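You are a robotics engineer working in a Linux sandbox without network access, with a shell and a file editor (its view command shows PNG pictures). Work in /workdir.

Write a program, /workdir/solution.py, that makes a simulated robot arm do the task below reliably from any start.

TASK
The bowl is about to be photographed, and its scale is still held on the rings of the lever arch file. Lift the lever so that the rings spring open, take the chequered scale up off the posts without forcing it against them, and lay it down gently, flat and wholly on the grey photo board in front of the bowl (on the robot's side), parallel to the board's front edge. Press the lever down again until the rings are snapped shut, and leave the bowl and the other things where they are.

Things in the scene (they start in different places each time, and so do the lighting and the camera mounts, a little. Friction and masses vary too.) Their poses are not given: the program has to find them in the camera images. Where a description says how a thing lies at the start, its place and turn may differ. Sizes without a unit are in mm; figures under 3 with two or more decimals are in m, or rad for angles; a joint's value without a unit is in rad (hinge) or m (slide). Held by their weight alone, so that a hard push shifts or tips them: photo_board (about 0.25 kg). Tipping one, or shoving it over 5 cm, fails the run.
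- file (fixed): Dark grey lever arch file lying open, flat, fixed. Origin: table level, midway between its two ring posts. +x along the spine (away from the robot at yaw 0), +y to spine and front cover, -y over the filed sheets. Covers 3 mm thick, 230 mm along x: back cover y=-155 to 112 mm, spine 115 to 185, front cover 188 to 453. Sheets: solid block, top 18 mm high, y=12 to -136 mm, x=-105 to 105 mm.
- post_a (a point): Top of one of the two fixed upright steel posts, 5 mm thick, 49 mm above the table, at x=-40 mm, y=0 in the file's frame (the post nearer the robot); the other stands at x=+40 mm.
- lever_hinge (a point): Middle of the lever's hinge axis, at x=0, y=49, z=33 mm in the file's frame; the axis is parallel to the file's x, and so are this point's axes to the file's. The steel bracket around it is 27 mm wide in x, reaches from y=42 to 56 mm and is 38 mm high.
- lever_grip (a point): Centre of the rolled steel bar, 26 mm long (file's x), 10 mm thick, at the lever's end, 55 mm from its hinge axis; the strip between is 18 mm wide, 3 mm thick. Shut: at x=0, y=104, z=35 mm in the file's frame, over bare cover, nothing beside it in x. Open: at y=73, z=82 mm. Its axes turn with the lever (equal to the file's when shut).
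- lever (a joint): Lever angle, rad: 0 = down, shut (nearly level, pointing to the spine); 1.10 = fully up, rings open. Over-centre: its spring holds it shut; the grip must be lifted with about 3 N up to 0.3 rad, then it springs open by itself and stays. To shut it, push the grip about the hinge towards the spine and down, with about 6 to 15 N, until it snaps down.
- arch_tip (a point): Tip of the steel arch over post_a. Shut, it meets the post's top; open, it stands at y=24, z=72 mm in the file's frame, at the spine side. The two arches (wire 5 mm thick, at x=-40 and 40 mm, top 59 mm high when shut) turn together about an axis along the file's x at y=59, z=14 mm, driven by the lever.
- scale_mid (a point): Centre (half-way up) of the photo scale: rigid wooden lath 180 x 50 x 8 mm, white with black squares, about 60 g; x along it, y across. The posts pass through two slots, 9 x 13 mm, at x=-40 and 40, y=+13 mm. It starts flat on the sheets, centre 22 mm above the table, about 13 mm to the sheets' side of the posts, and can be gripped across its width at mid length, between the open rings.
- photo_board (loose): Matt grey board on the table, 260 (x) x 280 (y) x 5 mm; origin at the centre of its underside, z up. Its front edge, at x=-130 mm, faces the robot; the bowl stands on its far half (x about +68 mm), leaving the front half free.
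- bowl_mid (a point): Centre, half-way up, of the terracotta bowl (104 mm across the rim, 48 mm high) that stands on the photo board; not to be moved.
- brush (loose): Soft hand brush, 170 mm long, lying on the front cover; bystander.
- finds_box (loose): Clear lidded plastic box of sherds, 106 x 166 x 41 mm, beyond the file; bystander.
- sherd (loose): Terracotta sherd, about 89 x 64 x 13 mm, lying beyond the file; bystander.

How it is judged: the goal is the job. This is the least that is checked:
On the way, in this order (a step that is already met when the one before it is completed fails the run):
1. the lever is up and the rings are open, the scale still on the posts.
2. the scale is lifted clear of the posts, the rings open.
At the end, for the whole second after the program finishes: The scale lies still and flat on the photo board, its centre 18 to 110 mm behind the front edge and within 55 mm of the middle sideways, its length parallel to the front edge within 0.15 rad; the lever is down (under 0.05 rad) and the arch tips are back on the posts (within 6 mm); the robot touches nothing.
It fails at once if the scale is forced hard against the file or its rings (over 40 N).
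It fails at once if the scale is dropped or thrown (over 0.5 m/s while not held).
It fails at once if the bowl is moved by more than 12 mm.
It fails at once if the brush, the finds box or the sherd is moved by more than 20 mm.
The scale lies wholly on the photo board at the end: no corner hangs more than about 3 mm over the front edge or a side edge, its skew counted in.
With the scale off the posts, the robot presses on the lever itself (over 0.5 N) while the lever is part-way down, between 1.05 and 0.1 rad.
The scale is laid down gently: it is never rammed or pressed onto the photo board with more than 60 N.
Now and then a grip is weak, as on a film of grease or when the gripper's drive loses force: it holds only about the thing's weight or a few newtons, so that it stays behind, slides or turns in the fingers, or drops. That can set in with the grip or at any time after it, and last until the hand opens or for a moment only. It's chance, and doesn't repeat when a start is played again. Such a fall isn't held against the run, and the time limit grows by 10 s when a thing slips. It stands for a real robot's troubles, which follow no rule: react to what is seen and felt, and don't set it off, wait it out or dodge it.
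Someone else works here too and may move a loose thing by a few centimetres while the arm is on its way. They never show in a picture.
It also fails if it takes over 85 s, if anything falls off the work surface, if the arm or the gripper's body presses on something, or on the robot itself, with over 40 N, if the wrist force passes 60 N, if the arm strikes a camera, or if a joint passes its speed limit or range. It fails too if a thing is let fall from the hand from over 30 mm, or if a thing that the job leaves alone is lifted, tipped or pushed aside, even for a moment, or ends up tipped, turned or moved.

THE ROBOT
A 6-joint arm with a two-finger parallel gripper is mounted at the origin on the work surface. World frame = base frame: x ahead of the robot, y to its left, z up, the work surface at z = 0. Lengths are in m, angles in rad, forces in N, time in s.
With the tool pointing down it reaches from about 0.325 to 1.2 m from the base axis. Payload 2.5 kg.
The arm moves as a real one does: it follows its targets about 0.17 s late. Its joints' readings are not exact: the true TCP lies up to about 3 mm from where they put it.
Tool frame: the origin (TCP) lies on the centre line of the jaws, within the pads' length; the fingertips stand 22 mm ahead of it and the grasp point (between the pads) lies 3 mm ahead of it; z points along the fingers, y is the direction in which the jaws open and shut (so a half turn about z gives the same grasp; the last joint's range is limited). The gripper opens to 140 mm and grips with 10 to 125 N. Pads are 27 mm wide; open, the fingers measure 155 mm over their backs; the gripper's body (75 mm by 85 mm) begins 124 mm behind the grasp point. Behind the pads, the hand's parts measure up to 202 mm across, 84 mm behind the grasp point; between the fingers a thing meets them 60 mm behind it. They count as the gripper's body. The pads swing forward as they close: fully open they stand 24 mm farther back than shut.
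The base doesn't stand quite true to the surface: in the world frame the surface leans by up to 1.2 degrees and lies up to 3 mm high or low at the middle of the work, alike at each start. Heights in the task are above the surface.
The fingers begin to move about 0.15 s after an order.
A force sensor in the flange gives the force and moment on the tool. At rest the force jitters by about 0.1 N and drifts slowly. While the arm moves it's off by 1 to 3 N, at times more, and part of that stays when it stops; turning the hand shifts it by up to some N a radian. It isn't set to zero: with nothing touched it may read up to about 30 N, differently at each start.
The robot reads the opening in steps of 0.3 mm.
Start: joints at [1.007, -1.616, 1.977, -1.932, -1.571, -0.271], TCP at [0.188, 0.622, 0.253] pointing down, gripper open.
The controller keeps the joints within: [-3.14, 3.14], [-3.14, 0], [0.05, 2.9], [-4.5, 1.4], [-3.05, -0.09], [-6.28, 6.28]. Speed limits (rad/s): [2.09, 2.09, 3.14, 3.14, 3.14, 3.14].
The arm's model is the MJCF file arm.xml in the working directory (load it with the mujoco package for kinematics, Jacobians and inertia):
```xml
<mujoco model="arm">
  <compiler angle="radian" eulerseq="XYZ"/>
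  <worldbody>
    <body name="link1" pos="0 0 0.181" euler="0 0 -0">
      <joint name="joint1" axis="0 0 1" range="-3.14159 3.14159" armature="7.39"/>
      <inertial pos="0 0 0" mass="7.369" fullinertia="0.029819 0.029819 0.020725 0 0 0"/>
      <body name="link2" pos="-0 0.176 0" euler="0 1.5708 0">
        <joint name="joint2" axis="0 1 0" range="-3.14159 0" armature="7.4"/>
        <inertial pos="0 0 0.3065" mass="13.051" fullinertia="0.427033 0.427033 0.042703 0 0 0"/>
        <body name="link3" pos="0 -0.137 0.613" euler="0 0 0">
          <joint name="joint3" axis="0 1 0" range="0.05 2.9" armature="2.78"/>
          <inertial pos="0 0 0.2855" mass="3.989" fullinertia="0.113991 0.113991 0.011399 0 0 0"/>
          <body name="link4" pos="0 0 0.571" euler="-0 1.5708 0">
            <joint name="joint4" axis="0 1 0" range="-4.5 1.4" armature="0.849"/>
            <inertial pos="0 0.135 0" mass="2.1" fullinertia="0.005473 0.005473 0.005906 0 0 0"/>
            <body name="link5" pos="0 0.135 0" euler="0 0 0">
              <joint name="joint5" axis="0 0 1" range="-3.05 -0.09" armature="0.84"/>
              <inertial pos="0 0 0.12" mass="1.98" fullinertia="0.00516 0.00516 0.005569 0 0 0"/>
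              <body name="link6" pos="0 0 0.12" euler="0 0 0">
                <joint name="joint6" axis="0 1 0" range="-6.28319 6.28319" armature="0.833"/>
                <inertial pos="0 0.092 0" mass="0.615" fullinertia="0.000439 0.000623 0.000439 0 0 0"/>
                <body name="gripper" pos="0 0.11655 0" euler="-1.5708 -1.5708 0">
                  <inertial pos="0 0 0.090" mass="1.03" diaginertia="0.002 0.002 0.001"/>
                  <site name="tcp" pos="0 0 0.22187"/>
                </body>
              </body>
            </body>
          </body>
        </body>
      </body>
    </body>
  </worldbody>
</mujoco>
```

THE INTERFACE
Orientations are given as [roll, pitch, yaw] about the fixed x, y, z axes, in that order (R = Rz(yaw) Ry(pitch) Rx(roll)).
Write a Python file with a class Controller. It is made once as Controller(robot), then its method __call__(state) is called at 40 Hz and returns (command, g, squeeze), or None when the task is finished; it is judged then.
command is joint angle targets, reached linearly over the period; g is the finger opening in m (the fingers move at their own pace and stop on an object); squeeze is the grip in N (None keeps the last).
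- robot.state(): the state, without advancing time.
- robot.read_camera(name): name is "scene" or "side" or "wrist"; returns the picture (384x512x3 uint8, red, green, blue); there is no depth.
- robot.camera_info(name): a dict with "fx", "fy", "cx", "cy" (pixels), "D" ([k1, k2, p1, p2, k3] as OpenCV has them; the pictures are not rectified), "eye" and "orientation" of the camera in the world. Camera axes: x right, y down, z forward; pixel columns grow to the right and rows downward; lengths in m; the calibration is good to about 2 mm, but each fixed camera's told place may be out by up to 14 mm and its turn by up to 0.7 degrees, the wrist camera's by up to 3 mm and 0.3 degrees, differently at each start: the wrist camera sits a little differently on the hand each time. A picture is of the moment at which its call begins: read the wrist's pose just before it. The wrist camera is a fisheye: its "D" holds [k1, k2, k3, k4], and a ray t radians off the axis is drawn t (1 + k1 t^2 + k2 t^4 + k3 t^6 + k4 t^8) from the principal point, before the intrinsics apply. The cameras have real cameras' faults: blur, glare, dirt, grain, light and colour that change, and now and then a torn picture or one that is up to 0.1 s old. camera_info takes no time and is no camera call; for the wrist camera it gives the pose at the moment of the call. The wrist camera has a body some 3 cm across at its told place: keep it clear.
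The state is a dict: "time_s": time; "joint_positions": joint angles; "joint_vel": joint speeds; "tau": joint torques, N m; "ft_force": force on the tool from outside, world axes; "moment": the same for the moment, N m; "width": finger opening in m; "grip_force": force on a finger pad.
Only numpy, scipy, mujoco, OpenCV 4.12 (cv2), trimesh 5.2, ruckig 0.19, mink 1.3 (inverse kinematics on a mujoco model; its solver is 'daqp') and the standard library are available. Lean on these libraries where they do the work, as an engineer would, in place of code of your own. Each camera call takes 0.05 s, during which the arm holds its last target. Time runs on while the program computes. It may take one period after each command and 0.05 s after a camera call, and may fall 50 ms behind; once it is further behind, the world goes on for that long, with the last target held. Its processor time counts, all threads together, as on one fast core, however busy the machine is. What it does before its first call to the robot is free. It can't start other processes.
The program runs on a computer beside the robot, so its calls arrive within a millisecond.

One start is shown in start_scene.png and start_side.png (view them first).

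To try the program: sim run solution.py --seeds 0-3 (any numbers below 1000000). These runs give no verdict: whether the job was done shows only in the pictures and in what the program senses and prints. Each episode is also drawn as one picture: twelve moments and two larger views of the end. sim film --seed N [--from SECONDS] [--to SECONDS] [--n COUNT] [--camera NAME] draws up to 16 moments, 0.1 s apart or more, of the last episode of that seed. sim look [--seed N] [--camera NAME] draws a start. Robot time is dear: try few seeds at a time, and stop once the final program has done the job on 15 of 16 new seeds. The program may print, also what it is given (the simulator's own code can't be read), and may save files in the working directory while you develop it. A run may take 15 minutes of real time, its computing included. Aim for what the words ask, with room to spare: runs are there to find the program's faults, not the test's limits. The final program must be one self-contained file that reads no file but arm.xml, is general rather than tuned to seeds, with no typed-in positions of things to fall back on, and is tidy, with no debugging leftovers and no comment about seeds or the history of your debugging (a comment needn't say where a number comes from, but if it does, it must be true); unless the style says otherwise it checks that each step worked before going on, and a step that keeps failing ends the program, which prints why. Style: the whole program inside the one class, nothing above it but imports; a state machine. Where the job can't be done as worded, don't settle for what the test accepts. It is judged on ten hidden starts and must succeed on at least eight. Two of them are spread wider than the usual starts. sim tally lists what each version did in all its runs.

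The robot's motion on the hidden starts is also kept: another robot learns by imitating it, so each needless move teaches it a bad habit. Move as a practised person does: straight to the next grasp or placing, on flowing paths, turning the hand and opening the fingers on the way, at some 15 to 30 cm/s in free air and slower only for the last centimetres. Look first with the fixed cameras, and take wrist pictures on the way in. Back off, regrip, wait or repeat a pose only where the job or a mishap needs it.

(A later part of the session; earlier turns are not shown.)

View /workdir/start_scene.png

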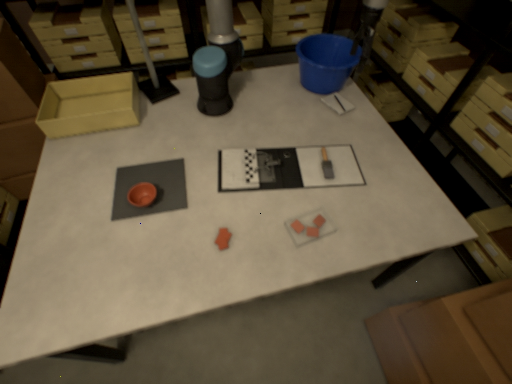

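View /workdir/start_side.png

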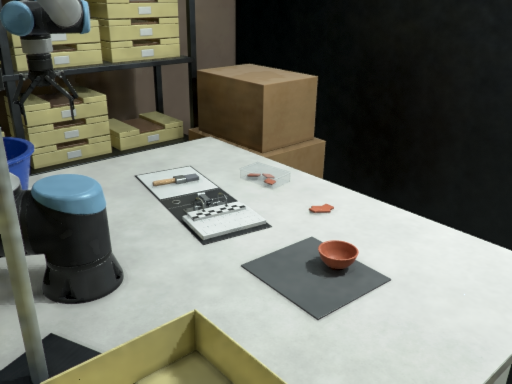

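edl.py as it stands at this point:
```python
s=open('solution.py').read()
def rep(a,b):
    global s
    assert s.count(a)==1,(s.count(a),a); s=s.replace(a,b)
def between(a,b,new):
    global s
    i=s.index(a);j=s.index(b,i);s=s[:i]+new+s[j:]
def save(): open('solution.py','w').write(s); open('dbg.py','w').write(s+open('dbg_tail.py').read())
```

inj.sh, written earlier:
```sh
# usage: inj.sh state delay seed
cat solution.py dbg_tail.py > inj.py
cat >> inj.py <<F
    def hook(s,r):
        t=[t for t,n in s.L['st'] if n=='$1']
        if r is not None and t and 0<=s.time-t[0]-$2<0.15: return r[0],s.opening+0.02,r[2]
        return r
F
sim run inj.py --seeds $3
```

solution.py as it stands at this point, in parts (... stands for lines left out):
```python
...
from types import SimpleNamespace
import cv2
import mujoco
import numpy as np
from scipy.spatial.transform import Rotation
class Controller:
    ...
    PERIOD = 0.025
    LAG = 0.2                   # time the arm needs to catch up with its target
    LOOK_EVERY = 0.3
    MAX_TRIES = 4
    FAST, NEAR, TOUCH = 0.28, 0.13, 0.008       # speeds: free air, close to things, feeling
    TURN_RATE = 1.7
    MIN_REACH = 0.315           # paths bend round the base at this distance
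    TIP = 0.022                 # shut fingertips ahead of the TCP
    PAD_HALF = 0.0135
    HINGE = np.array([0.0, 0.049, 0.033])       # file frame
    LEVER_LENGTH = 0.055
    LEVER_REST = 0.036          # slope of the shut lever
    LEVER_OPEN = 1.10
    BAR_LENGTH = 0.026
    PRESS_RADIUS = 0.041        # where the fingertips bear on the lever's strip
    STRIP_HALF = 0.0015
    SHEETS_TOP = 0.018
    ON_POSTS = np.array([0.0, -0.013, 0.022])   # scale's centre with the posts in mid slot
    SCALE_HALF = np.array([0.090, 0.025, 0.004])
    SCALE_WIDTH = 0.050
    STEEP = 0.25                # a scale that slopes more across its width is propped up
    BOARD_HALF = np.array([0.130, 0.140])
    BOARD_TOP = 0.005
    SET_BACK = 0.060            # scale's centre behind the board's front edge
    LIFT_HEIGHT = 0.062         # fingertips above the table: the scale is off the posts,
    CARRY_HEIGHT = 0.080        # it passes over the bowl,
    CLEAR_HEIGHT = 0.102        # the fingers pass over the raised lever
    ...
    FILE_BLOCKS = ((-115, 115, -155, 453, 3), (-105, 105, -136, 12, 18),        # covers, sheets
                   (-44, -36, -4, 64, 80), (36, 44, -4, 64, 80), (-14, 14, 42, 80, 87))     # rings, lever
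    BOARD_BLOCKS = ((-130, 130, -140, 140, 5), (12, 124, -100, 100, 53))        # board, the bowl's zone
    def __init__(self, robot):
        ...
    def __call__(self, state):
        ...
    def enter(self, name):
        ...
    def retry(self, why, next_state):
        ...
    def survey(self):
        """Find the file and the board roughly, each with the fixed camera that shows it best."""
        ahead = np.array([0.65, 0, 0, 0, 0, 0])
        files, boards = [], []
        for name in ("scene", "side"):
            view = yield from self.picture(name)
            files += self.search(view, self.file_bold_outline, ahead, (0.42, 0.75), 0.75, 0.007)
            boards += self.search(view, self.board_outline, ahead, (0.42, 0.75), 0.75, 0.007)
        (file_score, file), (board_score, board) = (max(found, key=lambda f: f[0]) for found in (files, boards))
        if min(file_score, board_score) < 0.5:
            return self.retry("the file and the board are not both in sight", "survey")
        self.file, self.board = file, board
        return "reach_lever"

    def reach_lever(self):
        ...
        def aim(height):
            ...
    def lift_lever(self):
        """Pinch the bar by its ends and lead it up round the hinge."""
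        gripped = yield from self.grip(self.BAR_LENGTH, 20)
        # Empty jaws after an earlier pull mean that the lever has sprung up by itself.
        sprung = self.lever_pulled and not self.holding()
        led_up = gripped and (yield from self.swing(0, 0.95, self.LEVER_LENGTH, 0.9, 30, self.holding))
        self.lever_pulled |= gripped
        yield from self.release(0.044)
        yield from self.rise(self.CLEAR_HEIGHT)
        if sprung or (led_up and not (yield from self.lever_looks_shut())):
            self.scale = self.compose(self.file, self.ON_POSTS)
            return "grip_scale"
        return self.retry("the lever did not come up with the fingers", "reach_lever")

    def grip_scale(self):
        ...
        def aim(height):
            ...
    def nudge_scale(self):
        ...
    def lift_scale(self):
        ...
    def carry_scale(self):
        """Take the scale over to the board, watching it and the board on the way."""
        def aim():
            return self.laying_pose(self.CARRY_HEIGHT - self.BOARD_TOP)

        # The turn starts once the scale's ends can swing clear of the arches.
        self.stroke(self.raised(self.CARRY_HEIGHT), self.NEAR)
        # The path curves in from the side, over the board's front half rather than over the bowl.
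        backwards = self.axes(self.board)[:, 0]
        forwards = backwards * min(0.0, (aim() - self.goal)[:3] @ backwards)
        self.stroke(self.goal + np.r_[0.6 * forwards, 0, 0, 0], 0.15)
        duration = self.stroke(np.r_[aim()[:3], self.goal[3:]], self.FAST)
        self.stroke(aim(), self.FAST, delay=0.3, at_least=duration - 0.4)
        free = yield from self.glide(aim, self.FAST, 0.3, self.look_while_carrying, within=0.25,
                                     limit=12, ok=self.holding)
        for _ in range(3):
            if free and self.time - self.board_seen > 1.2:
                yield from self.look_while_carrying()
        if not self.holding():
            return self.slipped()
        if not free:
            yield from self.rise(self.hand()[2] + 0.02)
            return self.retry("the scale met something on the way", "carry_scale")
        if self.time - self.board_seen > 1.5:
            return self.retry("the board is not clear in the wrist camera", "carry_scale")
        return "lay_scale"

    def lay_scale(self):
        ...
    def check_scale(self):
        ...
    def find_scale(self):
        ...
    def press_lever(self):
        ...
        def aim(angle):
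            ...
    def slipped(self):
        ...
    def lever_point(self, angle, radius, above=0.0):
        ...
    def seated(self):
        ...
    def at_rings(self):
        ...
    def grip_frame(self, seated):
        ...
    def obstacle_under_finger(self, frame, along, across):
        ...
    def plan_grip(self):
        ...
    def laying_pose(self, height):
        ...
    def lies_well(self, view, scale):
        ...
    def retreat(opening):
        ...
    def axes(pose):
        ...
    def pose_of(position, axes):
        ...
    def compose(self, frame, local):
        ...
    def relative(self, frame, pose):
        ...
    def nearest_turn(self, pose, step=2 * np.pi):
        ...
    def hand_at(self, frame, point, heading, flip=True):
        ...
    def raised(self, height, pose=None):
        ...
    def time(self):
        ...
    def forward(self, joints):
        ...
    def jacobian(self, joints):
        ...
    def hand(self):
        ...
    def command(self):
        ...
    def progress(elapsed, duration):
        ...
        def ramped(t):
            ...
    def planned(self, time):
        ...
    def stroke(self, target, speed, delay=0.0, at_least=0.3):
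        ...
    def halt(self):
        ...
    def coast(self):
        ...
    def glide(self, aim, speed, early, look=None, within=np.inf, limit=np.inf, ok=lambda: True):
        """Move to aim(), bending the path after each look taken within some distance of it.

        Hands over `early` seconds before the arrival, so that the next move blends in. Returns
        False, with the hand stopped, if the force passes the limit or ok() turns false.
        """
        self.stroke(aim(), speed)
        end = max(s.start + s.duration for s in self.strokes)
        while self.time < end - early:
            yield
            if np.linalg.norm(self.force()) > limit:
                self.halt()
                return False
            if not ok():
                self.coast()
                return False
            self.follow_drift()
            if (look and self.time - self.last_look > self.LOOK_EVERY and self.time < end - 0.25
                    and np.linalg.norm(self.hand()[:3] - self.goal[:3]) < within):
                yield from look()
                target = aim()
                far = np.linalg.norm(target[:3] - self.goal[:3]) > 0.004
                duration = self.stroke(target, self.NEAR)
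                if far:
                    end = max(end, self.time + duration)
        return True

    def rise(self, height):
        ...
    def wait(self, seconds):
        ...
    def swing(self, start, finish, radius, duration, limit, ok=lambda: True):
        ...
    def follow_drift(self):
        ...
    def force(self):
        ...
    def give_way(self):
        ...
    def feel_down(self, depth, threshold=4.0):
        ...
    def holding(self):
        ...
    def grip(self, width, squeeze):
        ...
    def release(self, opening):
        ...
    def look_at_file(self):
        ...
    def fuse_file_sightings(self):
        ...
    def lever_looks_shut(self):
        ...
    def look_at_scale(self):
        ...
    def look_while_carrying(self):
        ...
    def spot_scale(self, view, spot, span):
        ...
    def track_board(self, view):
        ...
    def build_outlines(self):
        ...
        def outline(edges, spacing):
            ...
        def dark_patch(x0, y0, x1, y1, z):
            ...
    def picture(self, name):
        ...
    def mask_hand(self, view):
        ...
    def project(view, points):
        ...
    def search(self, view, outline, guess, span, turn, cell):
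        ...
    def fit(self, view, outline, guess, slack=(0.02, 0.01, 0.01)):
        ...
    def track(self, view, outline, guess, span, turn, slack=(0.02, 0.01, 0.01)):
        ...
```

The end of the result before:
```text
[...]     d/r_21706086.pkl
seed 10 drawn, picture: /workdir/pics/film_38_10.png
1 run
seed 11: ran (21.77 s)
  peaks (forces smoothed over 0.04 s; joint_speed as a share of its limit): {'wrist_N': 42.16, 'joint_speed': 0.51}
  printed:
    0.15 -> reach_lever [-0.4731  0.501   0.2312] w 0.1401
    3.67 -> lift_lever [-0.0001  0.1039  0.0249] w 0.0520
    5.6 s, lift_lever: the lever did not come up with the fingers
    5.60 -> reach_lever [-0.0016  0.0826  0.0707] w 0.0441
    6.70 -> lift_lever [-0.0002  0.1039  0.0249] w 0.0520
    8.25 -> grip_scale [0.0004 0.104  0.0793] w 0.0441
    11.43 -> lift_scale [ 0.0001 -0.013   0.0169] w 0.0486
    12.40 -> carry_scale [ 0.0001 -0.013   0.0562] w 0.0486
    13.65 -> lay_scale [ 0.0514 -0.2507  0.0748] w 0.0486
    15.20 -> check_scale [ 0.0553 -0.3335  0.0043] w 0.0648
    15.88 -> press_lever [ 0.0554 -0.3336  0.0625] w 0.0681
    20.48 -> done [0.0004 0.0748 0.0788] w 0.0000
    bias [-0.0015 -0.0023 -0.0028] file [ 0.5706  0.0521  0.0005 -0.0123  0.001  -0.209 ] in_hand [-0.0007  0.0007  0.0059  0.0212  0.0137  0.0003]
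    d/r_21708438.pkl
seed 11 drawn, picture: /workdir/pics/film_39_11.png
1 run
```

```bash
cd /workdir; python pl.py d/r_21708438.pkl >/dev/null; cp m.png ma.png; python pl.py d/r_21706086.pkl | grep -v file
```

View /workdir/ma.png

View /workdir/m.png

```text
13 12.22 find_scale scale [ 0.5066 -0.1311  0.0084 -0.0149  0.0061 -0.5657] 0.98 True v 0.03
13 12.22 find_scale scale [ 0.5127 -0.1586  0.0088 -0.0267  0.0103 -3.7078] 0.8 True v 0.03
13 12.22 find_scale scale [ 0.5065 -0.1311  0.0084 -0.0274  0.0095 -0.5658] 0.98 True v 0.03
13 12.22 find_scale scale [ 0.5126 -0.1588  0.0089 -0.0549  0.0433 -3.7067] 0.8 True v 0.03
13 12.22 find_scale scale [ 0.5127 -0.1587  0.0085 -0.0382  0.0318 -3.7062] 0.8 True v 0.03
13 12.22 find_scale scale [ 0.5403 -0.1525  0.0076 -0.0302  0.0217 -0.5652] 0.58 True v 0.03
13 12.22 find_scale scale [ 0.5065 -0.1311  0.0084 -0.0361  0.0143 -0.5664] 0.98 True v 0.03
13 12.22 find_scale scale [ 0.5127 -0.1587  0.0089 -0.0347  0.0242 -3.7066] 0.8 True v 0.03
13 12.22 find_scale scale [ 0.5065 -0.1311  0.0084 -0.0207  0.0087 -0.5657] 0.98 True v 0.03
13 12.22 find_scale scale [ 0.4789 -0.1372  0.0085 -0.0233  0.0171 -3.7062] 0.8 True v 0.03
13 12.22 find_scale scale [ 0.5065 -0.1311  0.0088 -0.0185 -0.0016 -0.5658] 0.98 True v 0.03
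13 12.22 find_scale scale [ 0.4789 -0.1372  0.0084 -0.0196  0.0173 -3.7054] 0.8 True v 0.03
13 12.22 find_scale board [ 0.4359 -0.381   0.0069 -0.0108  0.0065  0.1742] 0.83 True v 0.03
14 12.61 grip_scale scale [ 0.5071 -0.1317  0.0096 -0.0389  0.0221 -0.5646] 0.69 True v 0.31
15 12.98 grip_scale scale [ 0.5063 -0.1312  0.0081 -0.0115  0.0095 -0.5662] 1.0 True v 0.12
16 13.36 grip_scale scale [ 0.506  -0.1314  0.0079 -0.0105  0.0046 -0.5664] 1.0 True v 0.12
17 17.41 carry_scale scale [-0.0005 -0.0001  0.0052 -0.0029 -0.0012  0.0013] 0.73 True v 0.34
17 17.41 carry_scale board [ 0.4349 -0.3848  0.0051 -0.0099  0.0061  0.1702] 0.44 True v 0.34
18 17.78 carry_scale scale [-0.0002 -0.0001  0.0059 -0.0052 -0.0104  0.0007] 0.76 True v 0.59
18 17.78 carry_scale board [ 0.4345 -0.3852  0.0059 -0.0097  0.0066  0.1658] 0.29 True v 0.59
19 18.16 lay_scale scale [-0.0004 -0.      0.0056  0.0117  0.0026  0.0017] 0.8 True v 0.15
19 18.16 lay_scale board [ 0.435  -0.3838  0.0074 -0.0101  0.0067  0.1721] 0.48 True v 0.15
20 18.53 lay_scale scale [-0.0004 -0.      0.0053 -0.0085 -0.0018  0.0014] 0.8 True v 0.13
20 18.53 lay_scale board [ 0.4349 -0.3829  0.0072 -0.0101  0.0066  0.1737] 0.44 True v 0.13
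21 20.26 check_scale scale [ 0.3663 -0.3949  0.0171 -0.0144  0.0143 -1.3982] 0.87 True v 0.19
21 20.26 check_scale board [ 0.4351 -0.3832  0.0079 -0.0103  0.0065  0.1743] 0.48 True v 0.19
```

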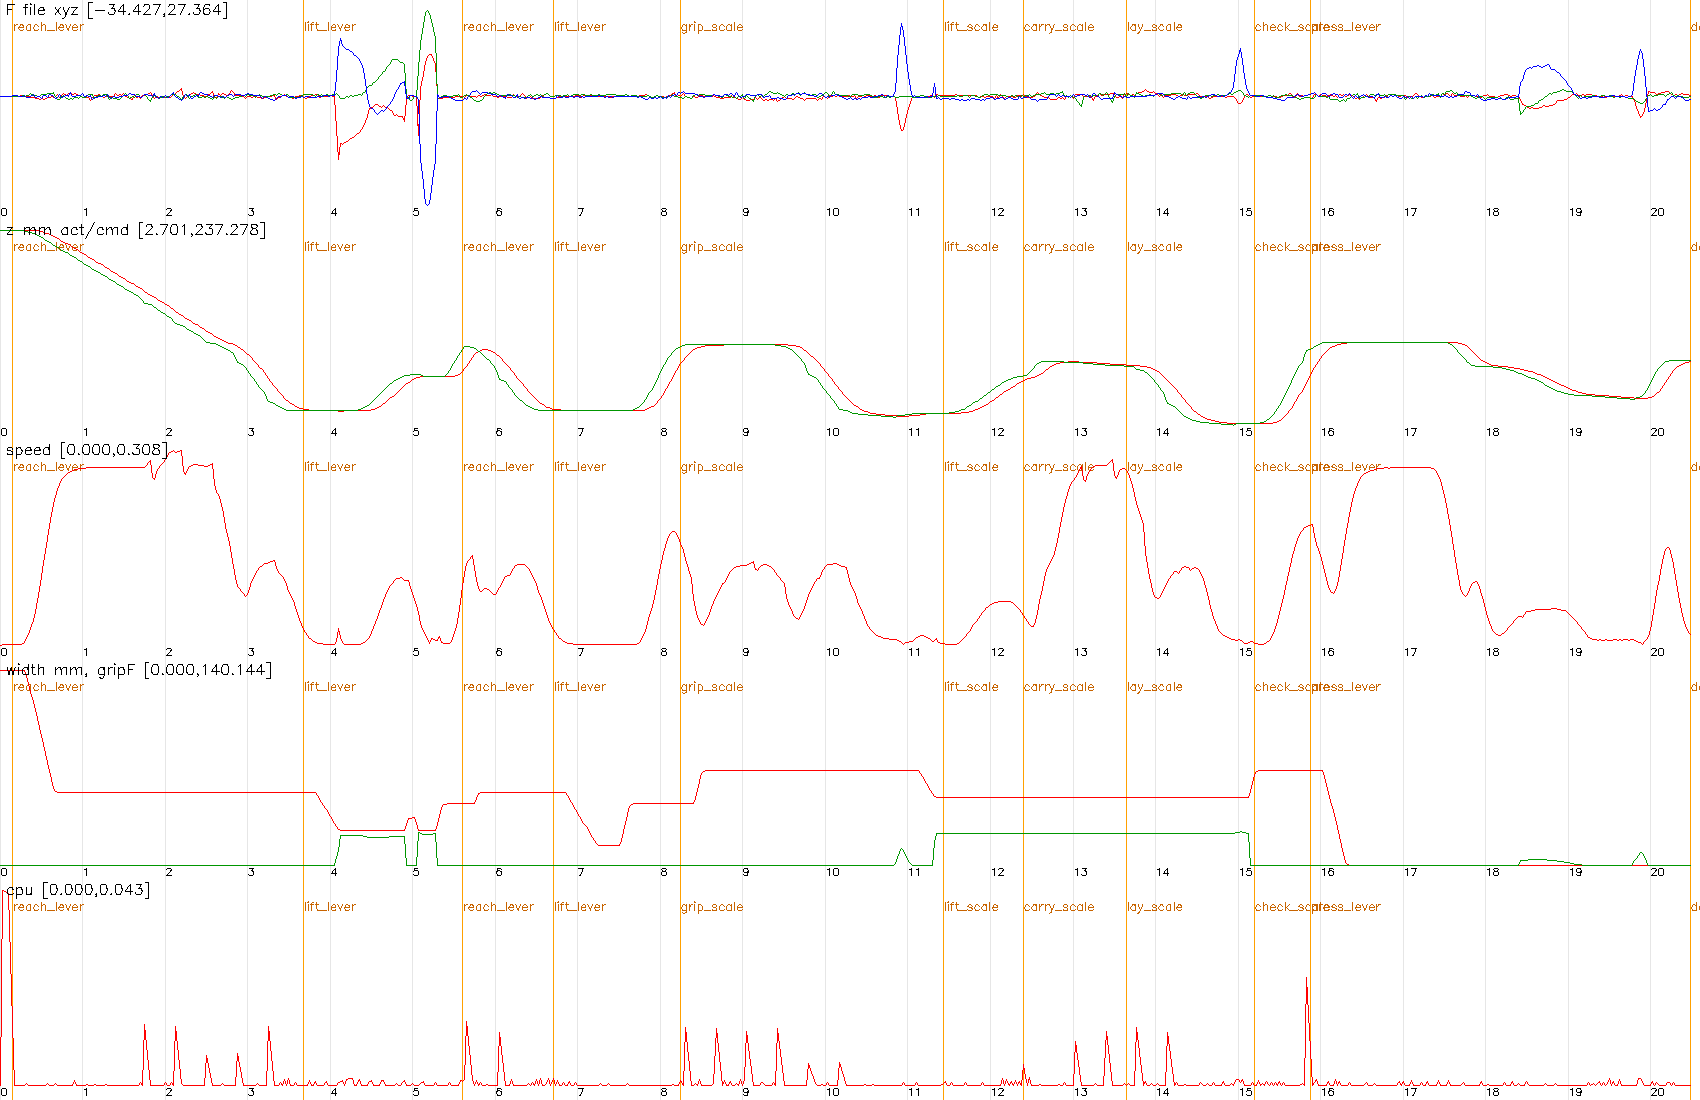

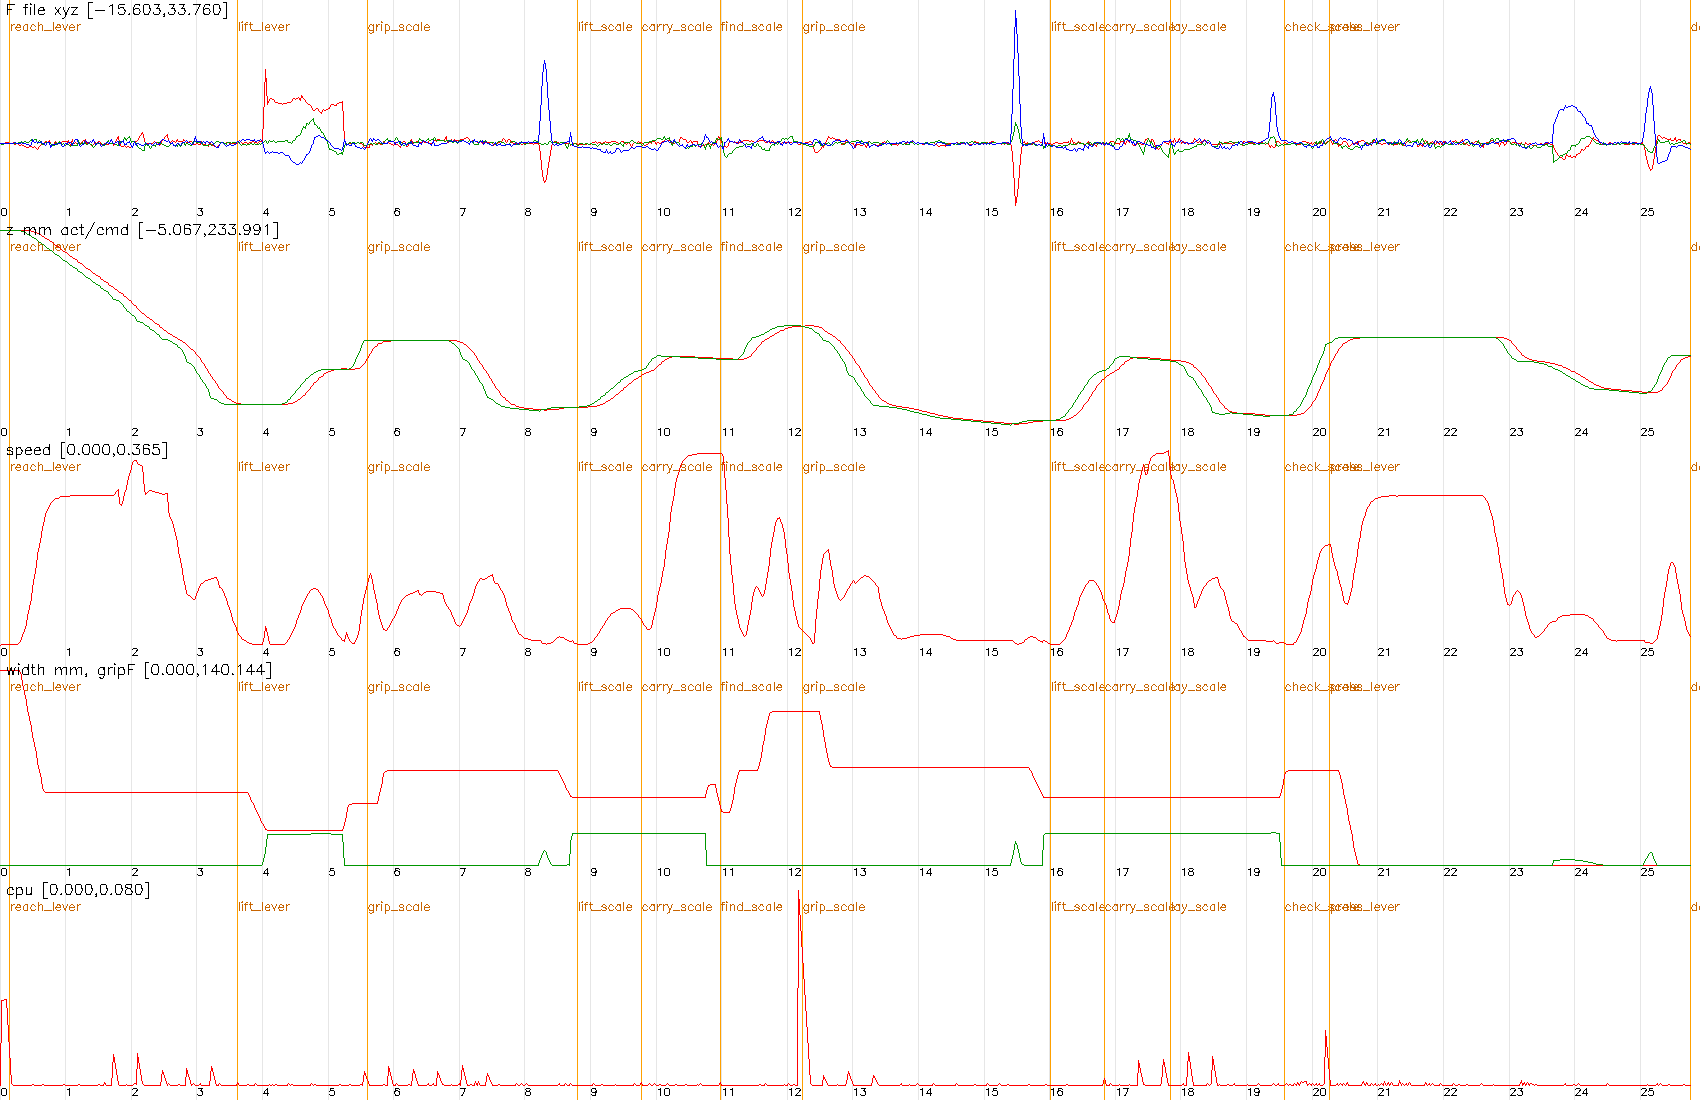

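```bash
cd /workdir; python - <<'E'
from edl import *
rep("self.grip(self.BAR_LENGTH, 20)","self.grip(self.BAR_LENGTH, 13)")
rep("self.swing(0, 0.95, self.LEVER_LENGTH, 0.9, 30,","self.swing(0, 0.8, self.LEVER_LENGTH, 0.8, 28,")
rep("0.6 * forwards, 0, 0, 0], 0.15)","0.5 * forwards, 0, 0, 0], 0.11)")
rep("self.goal[3:]], self.FAST)","self.goal[3:]], 0.25)")
rep("duration = self.stroke(target, self.NEAR)","duration = self.stroke(target, self.NEAR, at_least=np.clip(end - self.time, 0.3, 0.7))")
rep("""        for name in ("scene", "side"):
            view = yield from self.picture(name)
            files += self.search(view, self.file_bold_outline, ahead, (0.42, 0.75), 0.75, 0.007)
            boards += self.search(view, self.board_outline, ahead, (0.42, 0.75), 0.75, 0.007)
""","""        for name, trust in (("scene", 1.0), ("side", 0.9)):      # the side camera's flat view is less exact
            view = yield from self.picture(name)
            for found, outline in ((files, self.file_bold_outline), (boards, self.board_outline)):
                score, pose = self.search(view, outline, ahead, (0.42, 0.75), 0.75, 0.007)[0]
                found.append((trust * score, pose))
""")
save()
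E
bash inj.sh carry_scale 0.03 12; bash inj.sh carry_scale 0.52 16;  bash inj.sh lay_scale 0.0 14
cat solution.py dbg_tail.py > inj.py; cat >> inj.py <<'F'
    def grip_frame(s,seated):
        f=super().grip_frame(seated)
        return s.compose(f,[0,0,0,0,.22,0]) if s.state_name=='grip_scale' and not s.holding() else f
    def enter(s,n):
        if n=='carry_scale': s.board=s.board+[.035,-.04,0,0,0,.15]
        super().enter(n)
F
sim run inj.py --seeds 15
```

```text
seed 12: ran (25.67 s)
  peaks (forces smoothed over 0.04 s; joint_speed as a share of its limit): {'wrist_N': 23.02, 'joint_speed': 0.51}
  printed:
    0.15 -> reach_lever [-0.2662  0.3122  0.2312] w 0.1401
    2.73 -> lift_lever [-0.0002  0.1038  0.0249] w 0.0520
    4.62 -> grip_scale [-0.      0.0858  0.0818] w 0.0441
    8.22 -> lift_scale [ 0.     -0.013   0.0169] w 0.0486
    9.20 -> carry_scale [ 0.0001 -0.013   0.0561] w 0.0486
    9.6 s, carry_scale: the scale slipped out of the fingers
    9.62 -> find_scale [-0.0121 -0.0344  0.0774] w 0.0420
    10.60 -> grip_scale [-0.0116 -0.0351  0.1015] w 0.0681
    13.95 -> lift_scale [-0.0066 -0.061   0.0184] w 0.0486
    14.53 -> carry_scale [-0.0064 -0.0609  0.0492] w 0.0486
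    16.57 -> lay_scale [ 0.0346 -0.4746  0.0757] w 0.0486
    18.40 -> check_scale [ 0.029  -0.5304  0.0079] w 0.0648
    19.05 -> press_lever [ 0.0291 -0.5307  0.0613] w 0.0681
    24.38 -> done [0.0003 0.0749 0.0788] w 0.0000
    bias [0.0017 0.0001 0.0007] file [ 0.3708  0.2724  0.0001 -0.009   0.0074 -0.144 ] in_hand [ 0.0001 -0.0003  0.0035 -0.0341  0.009  -3.1402]
    d/r_21715351.pkl
seed 12 drawn, picture: /workdir/pics/film_40_12.png
1 run
seed 16: ran (44.38 s, 0.35 s of it while the program computed)
  peaks (forces smoothed over 0.04 s; joint_speed as a share of its limit): {'wrist_N': 18.14, 'joint_speed': 0.58}
  printed:
    0.15 -> reach_lever [-0.4665  0.5461  0.2312] w 0.1401
    3.75 -> lift_lever [-0.0002  0.1039  0.0249] w 0.0520
    5.65 -> grip_scale [-0.0001  0.0859  0.0818] w 0.0441
    9.20 -> lift_scale [ 0.     -0.013   0.0169] w 0.0486
    10.18 -> carry_scale [ 0.0001 -0.013   0.0561] w 0.0486
    11.1 s, carry_scale: the scale slipped out of the fingers
    11.07 -> find_scale [-0.06   -0.1588  0.0774] w 0.0420
    12.22 -> grip_scale [-0.1021 -0.1342  0.1176] w 0.1100
    12.2 s, grip_scale: there is no room for a finger beside the scale
    12.22 -> nudge_scale [-0.1021 -0.1342  0.1176] w 0.1100
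    16.84 -> find_scale [-0.0499 -0.1505  0.0784] w -0.0000
    18.12 -> grip_scale [-0.0951 -0.1218  0.118 ] w 0.1100
    18.1 s, grip_scale: there is no room for a finger beside the scale
    18.12 -> nudge_scale [-0.0951 -0.1218  0.118 ] w 0.1100
    23.08 -> find_scale [-0.0486 -0.1934  0.0827] w 0.0000
    24.33 -> grip_scale [-0.0982 -0.173   0.1175] w 0.1100
    24.3 s, grip_scale: there is no room for a finger beside the scale
    24.33 -> nudge_scale [-0.0982 -0.173   0.1175] w 0.1100
    29.23 -> find_scale [-0.0482 -0.1948  0.0826] w 0.0000
    30.48 -> grip_scale [-0.098  -0.1749  0.1175] w 0.1100
    34.02 -> lift_scale [-0.0941 -0.1757  0.0027] w 0.0486
    34.83 -> carry_scale [-0.0939 -0.1758  0.0522] w 0.0486
    36.08 -> lay_scale [-0.14   -0.3359  0.0828] w 0.0486
    37.73 -> check_scale [-0.1384 -0.3384  0.0072] w 0.0648
    38.38 -> press_lever [-0.1383 -0.3386  0.0606] w 0.0681
    43.08 -> done [0.0004 0.0747 0.0788] w 0.0000
    bias [-0.0009 -0.0005  0.0003] file [ 0.5906  0.0285  0.0006 -0.0116  0.004  -0.0694] in_hand [ 0.0449  0.      0.0044 -0.045  -0.0034 -0.0027]
    d/r_21719836.pkl
seed 16 drawn, picture: /workdir/pics/film_41_16.png
1 run
seed 14: ran (19.28 s, 0.06 s of it while the program computed)
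  peaks (forces smoothed over 0.04 s; joint_speed as a share of its limit): {'wrist_N': 15.15, 'joint_speed': 0.53}
  printed:
    0.15 -> reach_lever [-0.3778  0.527   0.2312] w 0.1401
    3.50 -> lift_lever [-0.0001  0.1039  0.0247] w 0.0520
    5.40 -> grip_scale [-0.0002  0.0859  0.0818] w 0.0441
    8.82 -> lift_scale [ 0.     -0.013   0.0169] w 0.0486
    9.80 -> carry_scale [ 0.0001 -0.013   0.0562] w 0.0486
    11.60 -> lay_scale [-0.1759 -0.3369  0.0765] w 0.0486
    12.0 s, lay_scale: the scale slipped out of the fingers
    12.00 -> find_scale [-0.1886 -0.3743  0.0681] w 0.0386
    13.25 -> press_lever [-0.1805 -0.3262  0.1155] w 0.1100
    17.98 -> done [0.0004 0.0747 0.0789] w 0.0000
    bias [-0.0002 -0.0011 -0.0007] file [ 0.6592  0.1684 -0.0017 -0.0086  0.0052  0.1564] in_hand [ 0.0002 -0.0001  0.0052 -0.0035  0.0031  0.0043]
    d/r_21721993.pkl
seed 14 drawn, picture: /workdir/pics/film_42_14.png
1 run
seed 15: ran (21.05 s)
  peaks (forces smoothed over 0.04 s; joint_speed as a share of its limit): {'wrist_N': 20.15, 'joint_speed': 0.49}
  printed:
    bias [ 0.0006  0.0025 -0.0014] file [ 0.4699  0.1177  0.0029 -0.0117  0.0076 -0.2029] in_hand [ 0.0002 -0.0003  0.0046  0.0033 -0.2073  0.0014]
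    d/r_21724370.pkl
seed 15 drawn, picture: /workdir/pics/film_43_15.png
1 run
```

```bash
cd /workdir; python pl.py d/r_21715351.pkl 11,12,13,14,15,16,17,18| grep -v file; cp m2.png ma.png; python pl.py d/r_21719836.pkl 13,14,15,16 | grep -v file | awk '$(NF-3)>0.85'; python -c "
import cv2,numpy as np
cv2.imwrite('ma.png',np.vstack([cv2.imread('ma.png'),cv2.imread('m2.png')]))"
```

View /workdir/ma.png

View /workdir/m.png

```text
13 10.60 find_scale scale [ 0.3557  0.2131  0.0219  0.0228  0.011  -3.2909] 1.0 True v 0.03
13 10.60 find_scale scale [0.3557 0.2131 0.0219 0.0228 0.011  2.9923] 1.0 True v 0.03
13 10.60 find_scale scale [ 0.3388  0.2358  0.0225  0.0096  0.0134 -0.1486] 0.78 True v 0.03
13 10.60 find_scale scale [ 0.3556  0.2131  0.0219  0.0144  0.0136 -3.2906] 1.0 True v 0.03
13 10.60 find_scale scale [0.3557 0.2131 0.0221 0.0119 0.0122 2.9924] 1.0 True v 0.03
13 10.60 find_scale scale [ 0.3389  0.2358  0.0225  0.0049  0.0157 -0.1487] 0.78 True v 0.03
13 10.60 find_scale scale [ 0.3557  0.2131  0.0223  0.0124  0.0093 -3.2904] 1.0 True v 0.03
13 10.60 find_scale scale [0.3557 0.2131 0.0223 0.0124 0.0093 2.9927] 1.0 True v 0.03
13 10.60 find_scale scale [ 0.3388  0.2358  0.0224 -0.0066  0.0196 -0.1483] 0.78 True v 0.03
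13 10.60 find_scale scale [ 0.3557  0.2131  0.0223  0.0084  0.0105 -3.2904] 1.0 True v 0.03
13 10.60 find_scale scale [0.3557 0.2131 0.0223 0.0056 0.0109 2.9927] 1.0 True v 0.03
13 10.60 find_scale scale [ 0.3389  0.2358  0.0225  0.0016  0.0164 -0.1486] 0.78 True v 0.03
13 10.60 find_scale board [ 0.3918 -0.2483  0.006  -0.0096  0.0075 -0.0202] 0.46 True v 0.03
14 10.97 grip_scale scale [ 0.3556  0.2131  0.0218  0.0167  0.0213 -3.2964] 1.0 True v 0.13
15 11.35 grip_scale scale [ 0.3558  0.2127  0.0226  0.0026  0.0174 -3.2907] 1.0 True v 0.12
16 15.90 carry_scale scale [ 0.0002 -0.0003  0.004  -0.0507  0.0012 -3.141 ] 0.8 True v 0.39
16 15.90 carry_scale board [ 0.3923 -0.2555  0.0061 -0.0109  0.008  -0.0258] 0.37 True v 0.39
17 16.30 carry_scale scale [-0.0001 -0.0004  0.0036 -0.0665  0.0124 -3.1391] 0.78 True v 0.39
17 16.30 carry_scale board [ 0.3927 -0.2576  0.0073 -0.0104  0.0082 -0.0216] 0.36 True v 0.39
18 16.68 lay_scale scale [-0.0001 -0.0004  0.0036 -0.0599  0.0092 -3.14  ] 0.8 True v 0.33
18 16.68 lay_scale board [ 0.3932 -0.2612  0.0069 -0.009   0.0071 -0.0296] 0.42 True v 0.33
19 17.05 lay_scale scale [ 0.0001 -0.0003  0.0035 -0.0341  0.009  -3.1402] 0.8 True v 0.09
19 17.05 lay_scale board [ 0.3931 -0.2581  0.0067 -0.0093  0.0072 -0.021 ] 0.49 True v 0.09
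20 19.05 check_scale scale [ 0.3234 -0.2566  0.0156 -0.0015  0.0405 -4.7343] 1.0 True v 0.19
20 19.05 check_scale board [ 0.3931 -0.2582  0.0071 -0.0096  0.0072 -0.0205] 0.48 True v 0.19
14 12.22 find_scale scale [ 0.5348 -0.0963  0.0237 -0.1187  0.0338 -0.2134] 0.98 True v 0.04
14 12.22 find_scale scale [ 0.5501 -0.12    0.0265 -0.1095  0.0283 -3.356 ] 0.87 True v 0.04
14 12.22 find_scale scale [ 0.5502 -0.1199  0.0259 -0.1094  0.0262 -3.3559] 0.87 True v 0.04
14 12.22 find_scale scale [ 0.5348 -0.0963  0.0237 -0.1088  0.033  -0.2125] 0.98 True v 0.04
14 12.22 find_scale scale [ 0.5348 -0.0964  0.024  -0.1166  0.0273 -0.2125] 0.96 True v 0.04
14 12.22 find_scale scale [ 0.55   -0.1201  0.027  -0.1328  0.0295 -3.3564] 0.89 True v 0.04
14 12.22 find_scale scale [ 0.5501 -0.12    0.0265 -0.1202  0.0294 -3.3563] 0.87 True v 0.04
15 18.12 find_scale scale [ 0.5291 -0.1387  0.0098  0.0506  0.0053 -0.0423] 0.93 True v 0.03
15 18.12 find_scale scale [ 0.5291 -0.1387  0.0098  0.0588  0.0071 -0.0424] 0.93 True v 0.03
15 18.12 find_scale scale [ 0.5291 -0.1387  0.01    0.0591  0.007  -0.0429] 0.93 True v 0.03
15 18.12 find_scale scale [ 0.5291 -0.1387  0.0099  0.0518  0.0076 -0.043 ] 0.93 True v 0.03
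15 18.12 find_scale scale [ 0.5291 -0.1387  0.0098  0.0517  0.0082 -0.0428] 0.93 True v 0.03
15 18.12 find_scale scale [ 0.5291 -0.1387  0.01    0.0626  0.003  -0.042 ] 0.93 True v 0.03
16 24.33 find_scale scale [ 0.5292 -0.1401  0.0094  0.0561  0.0048 -0.0333] 0.98 True v 0.03
16 24.33 find_scale scale [ 0.5292 -0.1401  0.0096  0.0693  0.0088 -0.0335] 0.98 True v 0.03
16 24.33 find_scale scale [ 0.5293 -0.1401  0.0098  0.0738  0.0072 -0.0335] 0.98 True v 0.03
16 24.33 find_scale scale [ 0.5292 -0.1401  0.0096  0.0656  0.0065 -0.0334] 0.98 True v 0.03
17 30.48 find_scale scale [ 0.5295 -0.1413  0.0097  0.0717  0.0048 -0.018 ] 0.98 True v 0.03
17 30.48 find_scale scale [ 0.5295 -0.1413  0.0098  0.078   0.0044 -0.018 ] 0.98 True v 0.03
17 30.48 find_scale scale [ 0.5295 -0.1412  0.0103  0.0972  0.0019 -0.018 ] 0.98 True v 0.03
17 30.48 find_scale scale [ 0.5295 -0.1413  0.01    0.0792  0.0052 -0.0179] 0.98 True v 0.03
18 30.88 grip_scale scale [ 0.5296 -0.1413  0.0099  0.0707  0.0057 -0.0172] 0.98 True v 0.12
19 31.25 grip_scale scale [ 0.5294 -0.1414  0.0099  0.074   0.0072 -0.0186] 0.98 True v 0.12
20 34.92 carry_scale scale [ 0.0449  0.0001  0.0041 -0.0324  0.0024 -0.0017] 0.93 True v 0.06
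21 35.30 carry_scale scale [ 0.0449  0.0001  0.0041 -0.0306  0.0019 -0.0021] 0.87 True v 0.23
22 35.67 carry_scale scale [ 0.0449  0.0001  0.0042 -0.0347 -0.0008 -0.0012] 0.87 True v 0.44
23 36.05 carry_scale scale [ 0.0449  0.0001  0.0044 -0.0335 -0.0047 -0.0018] 0.87 True v 0.27
24 36.42 lay_scale scale [ 0.045  -0.      0.0043 -0.0529  0.003  -0.002 ] 0.93 True v 0.10
25 36.80 lay_scale scale [ 0.0449  0.      0.0044 -0.045  -0.0034 -0.0027] 0.93 True v 0.14
```

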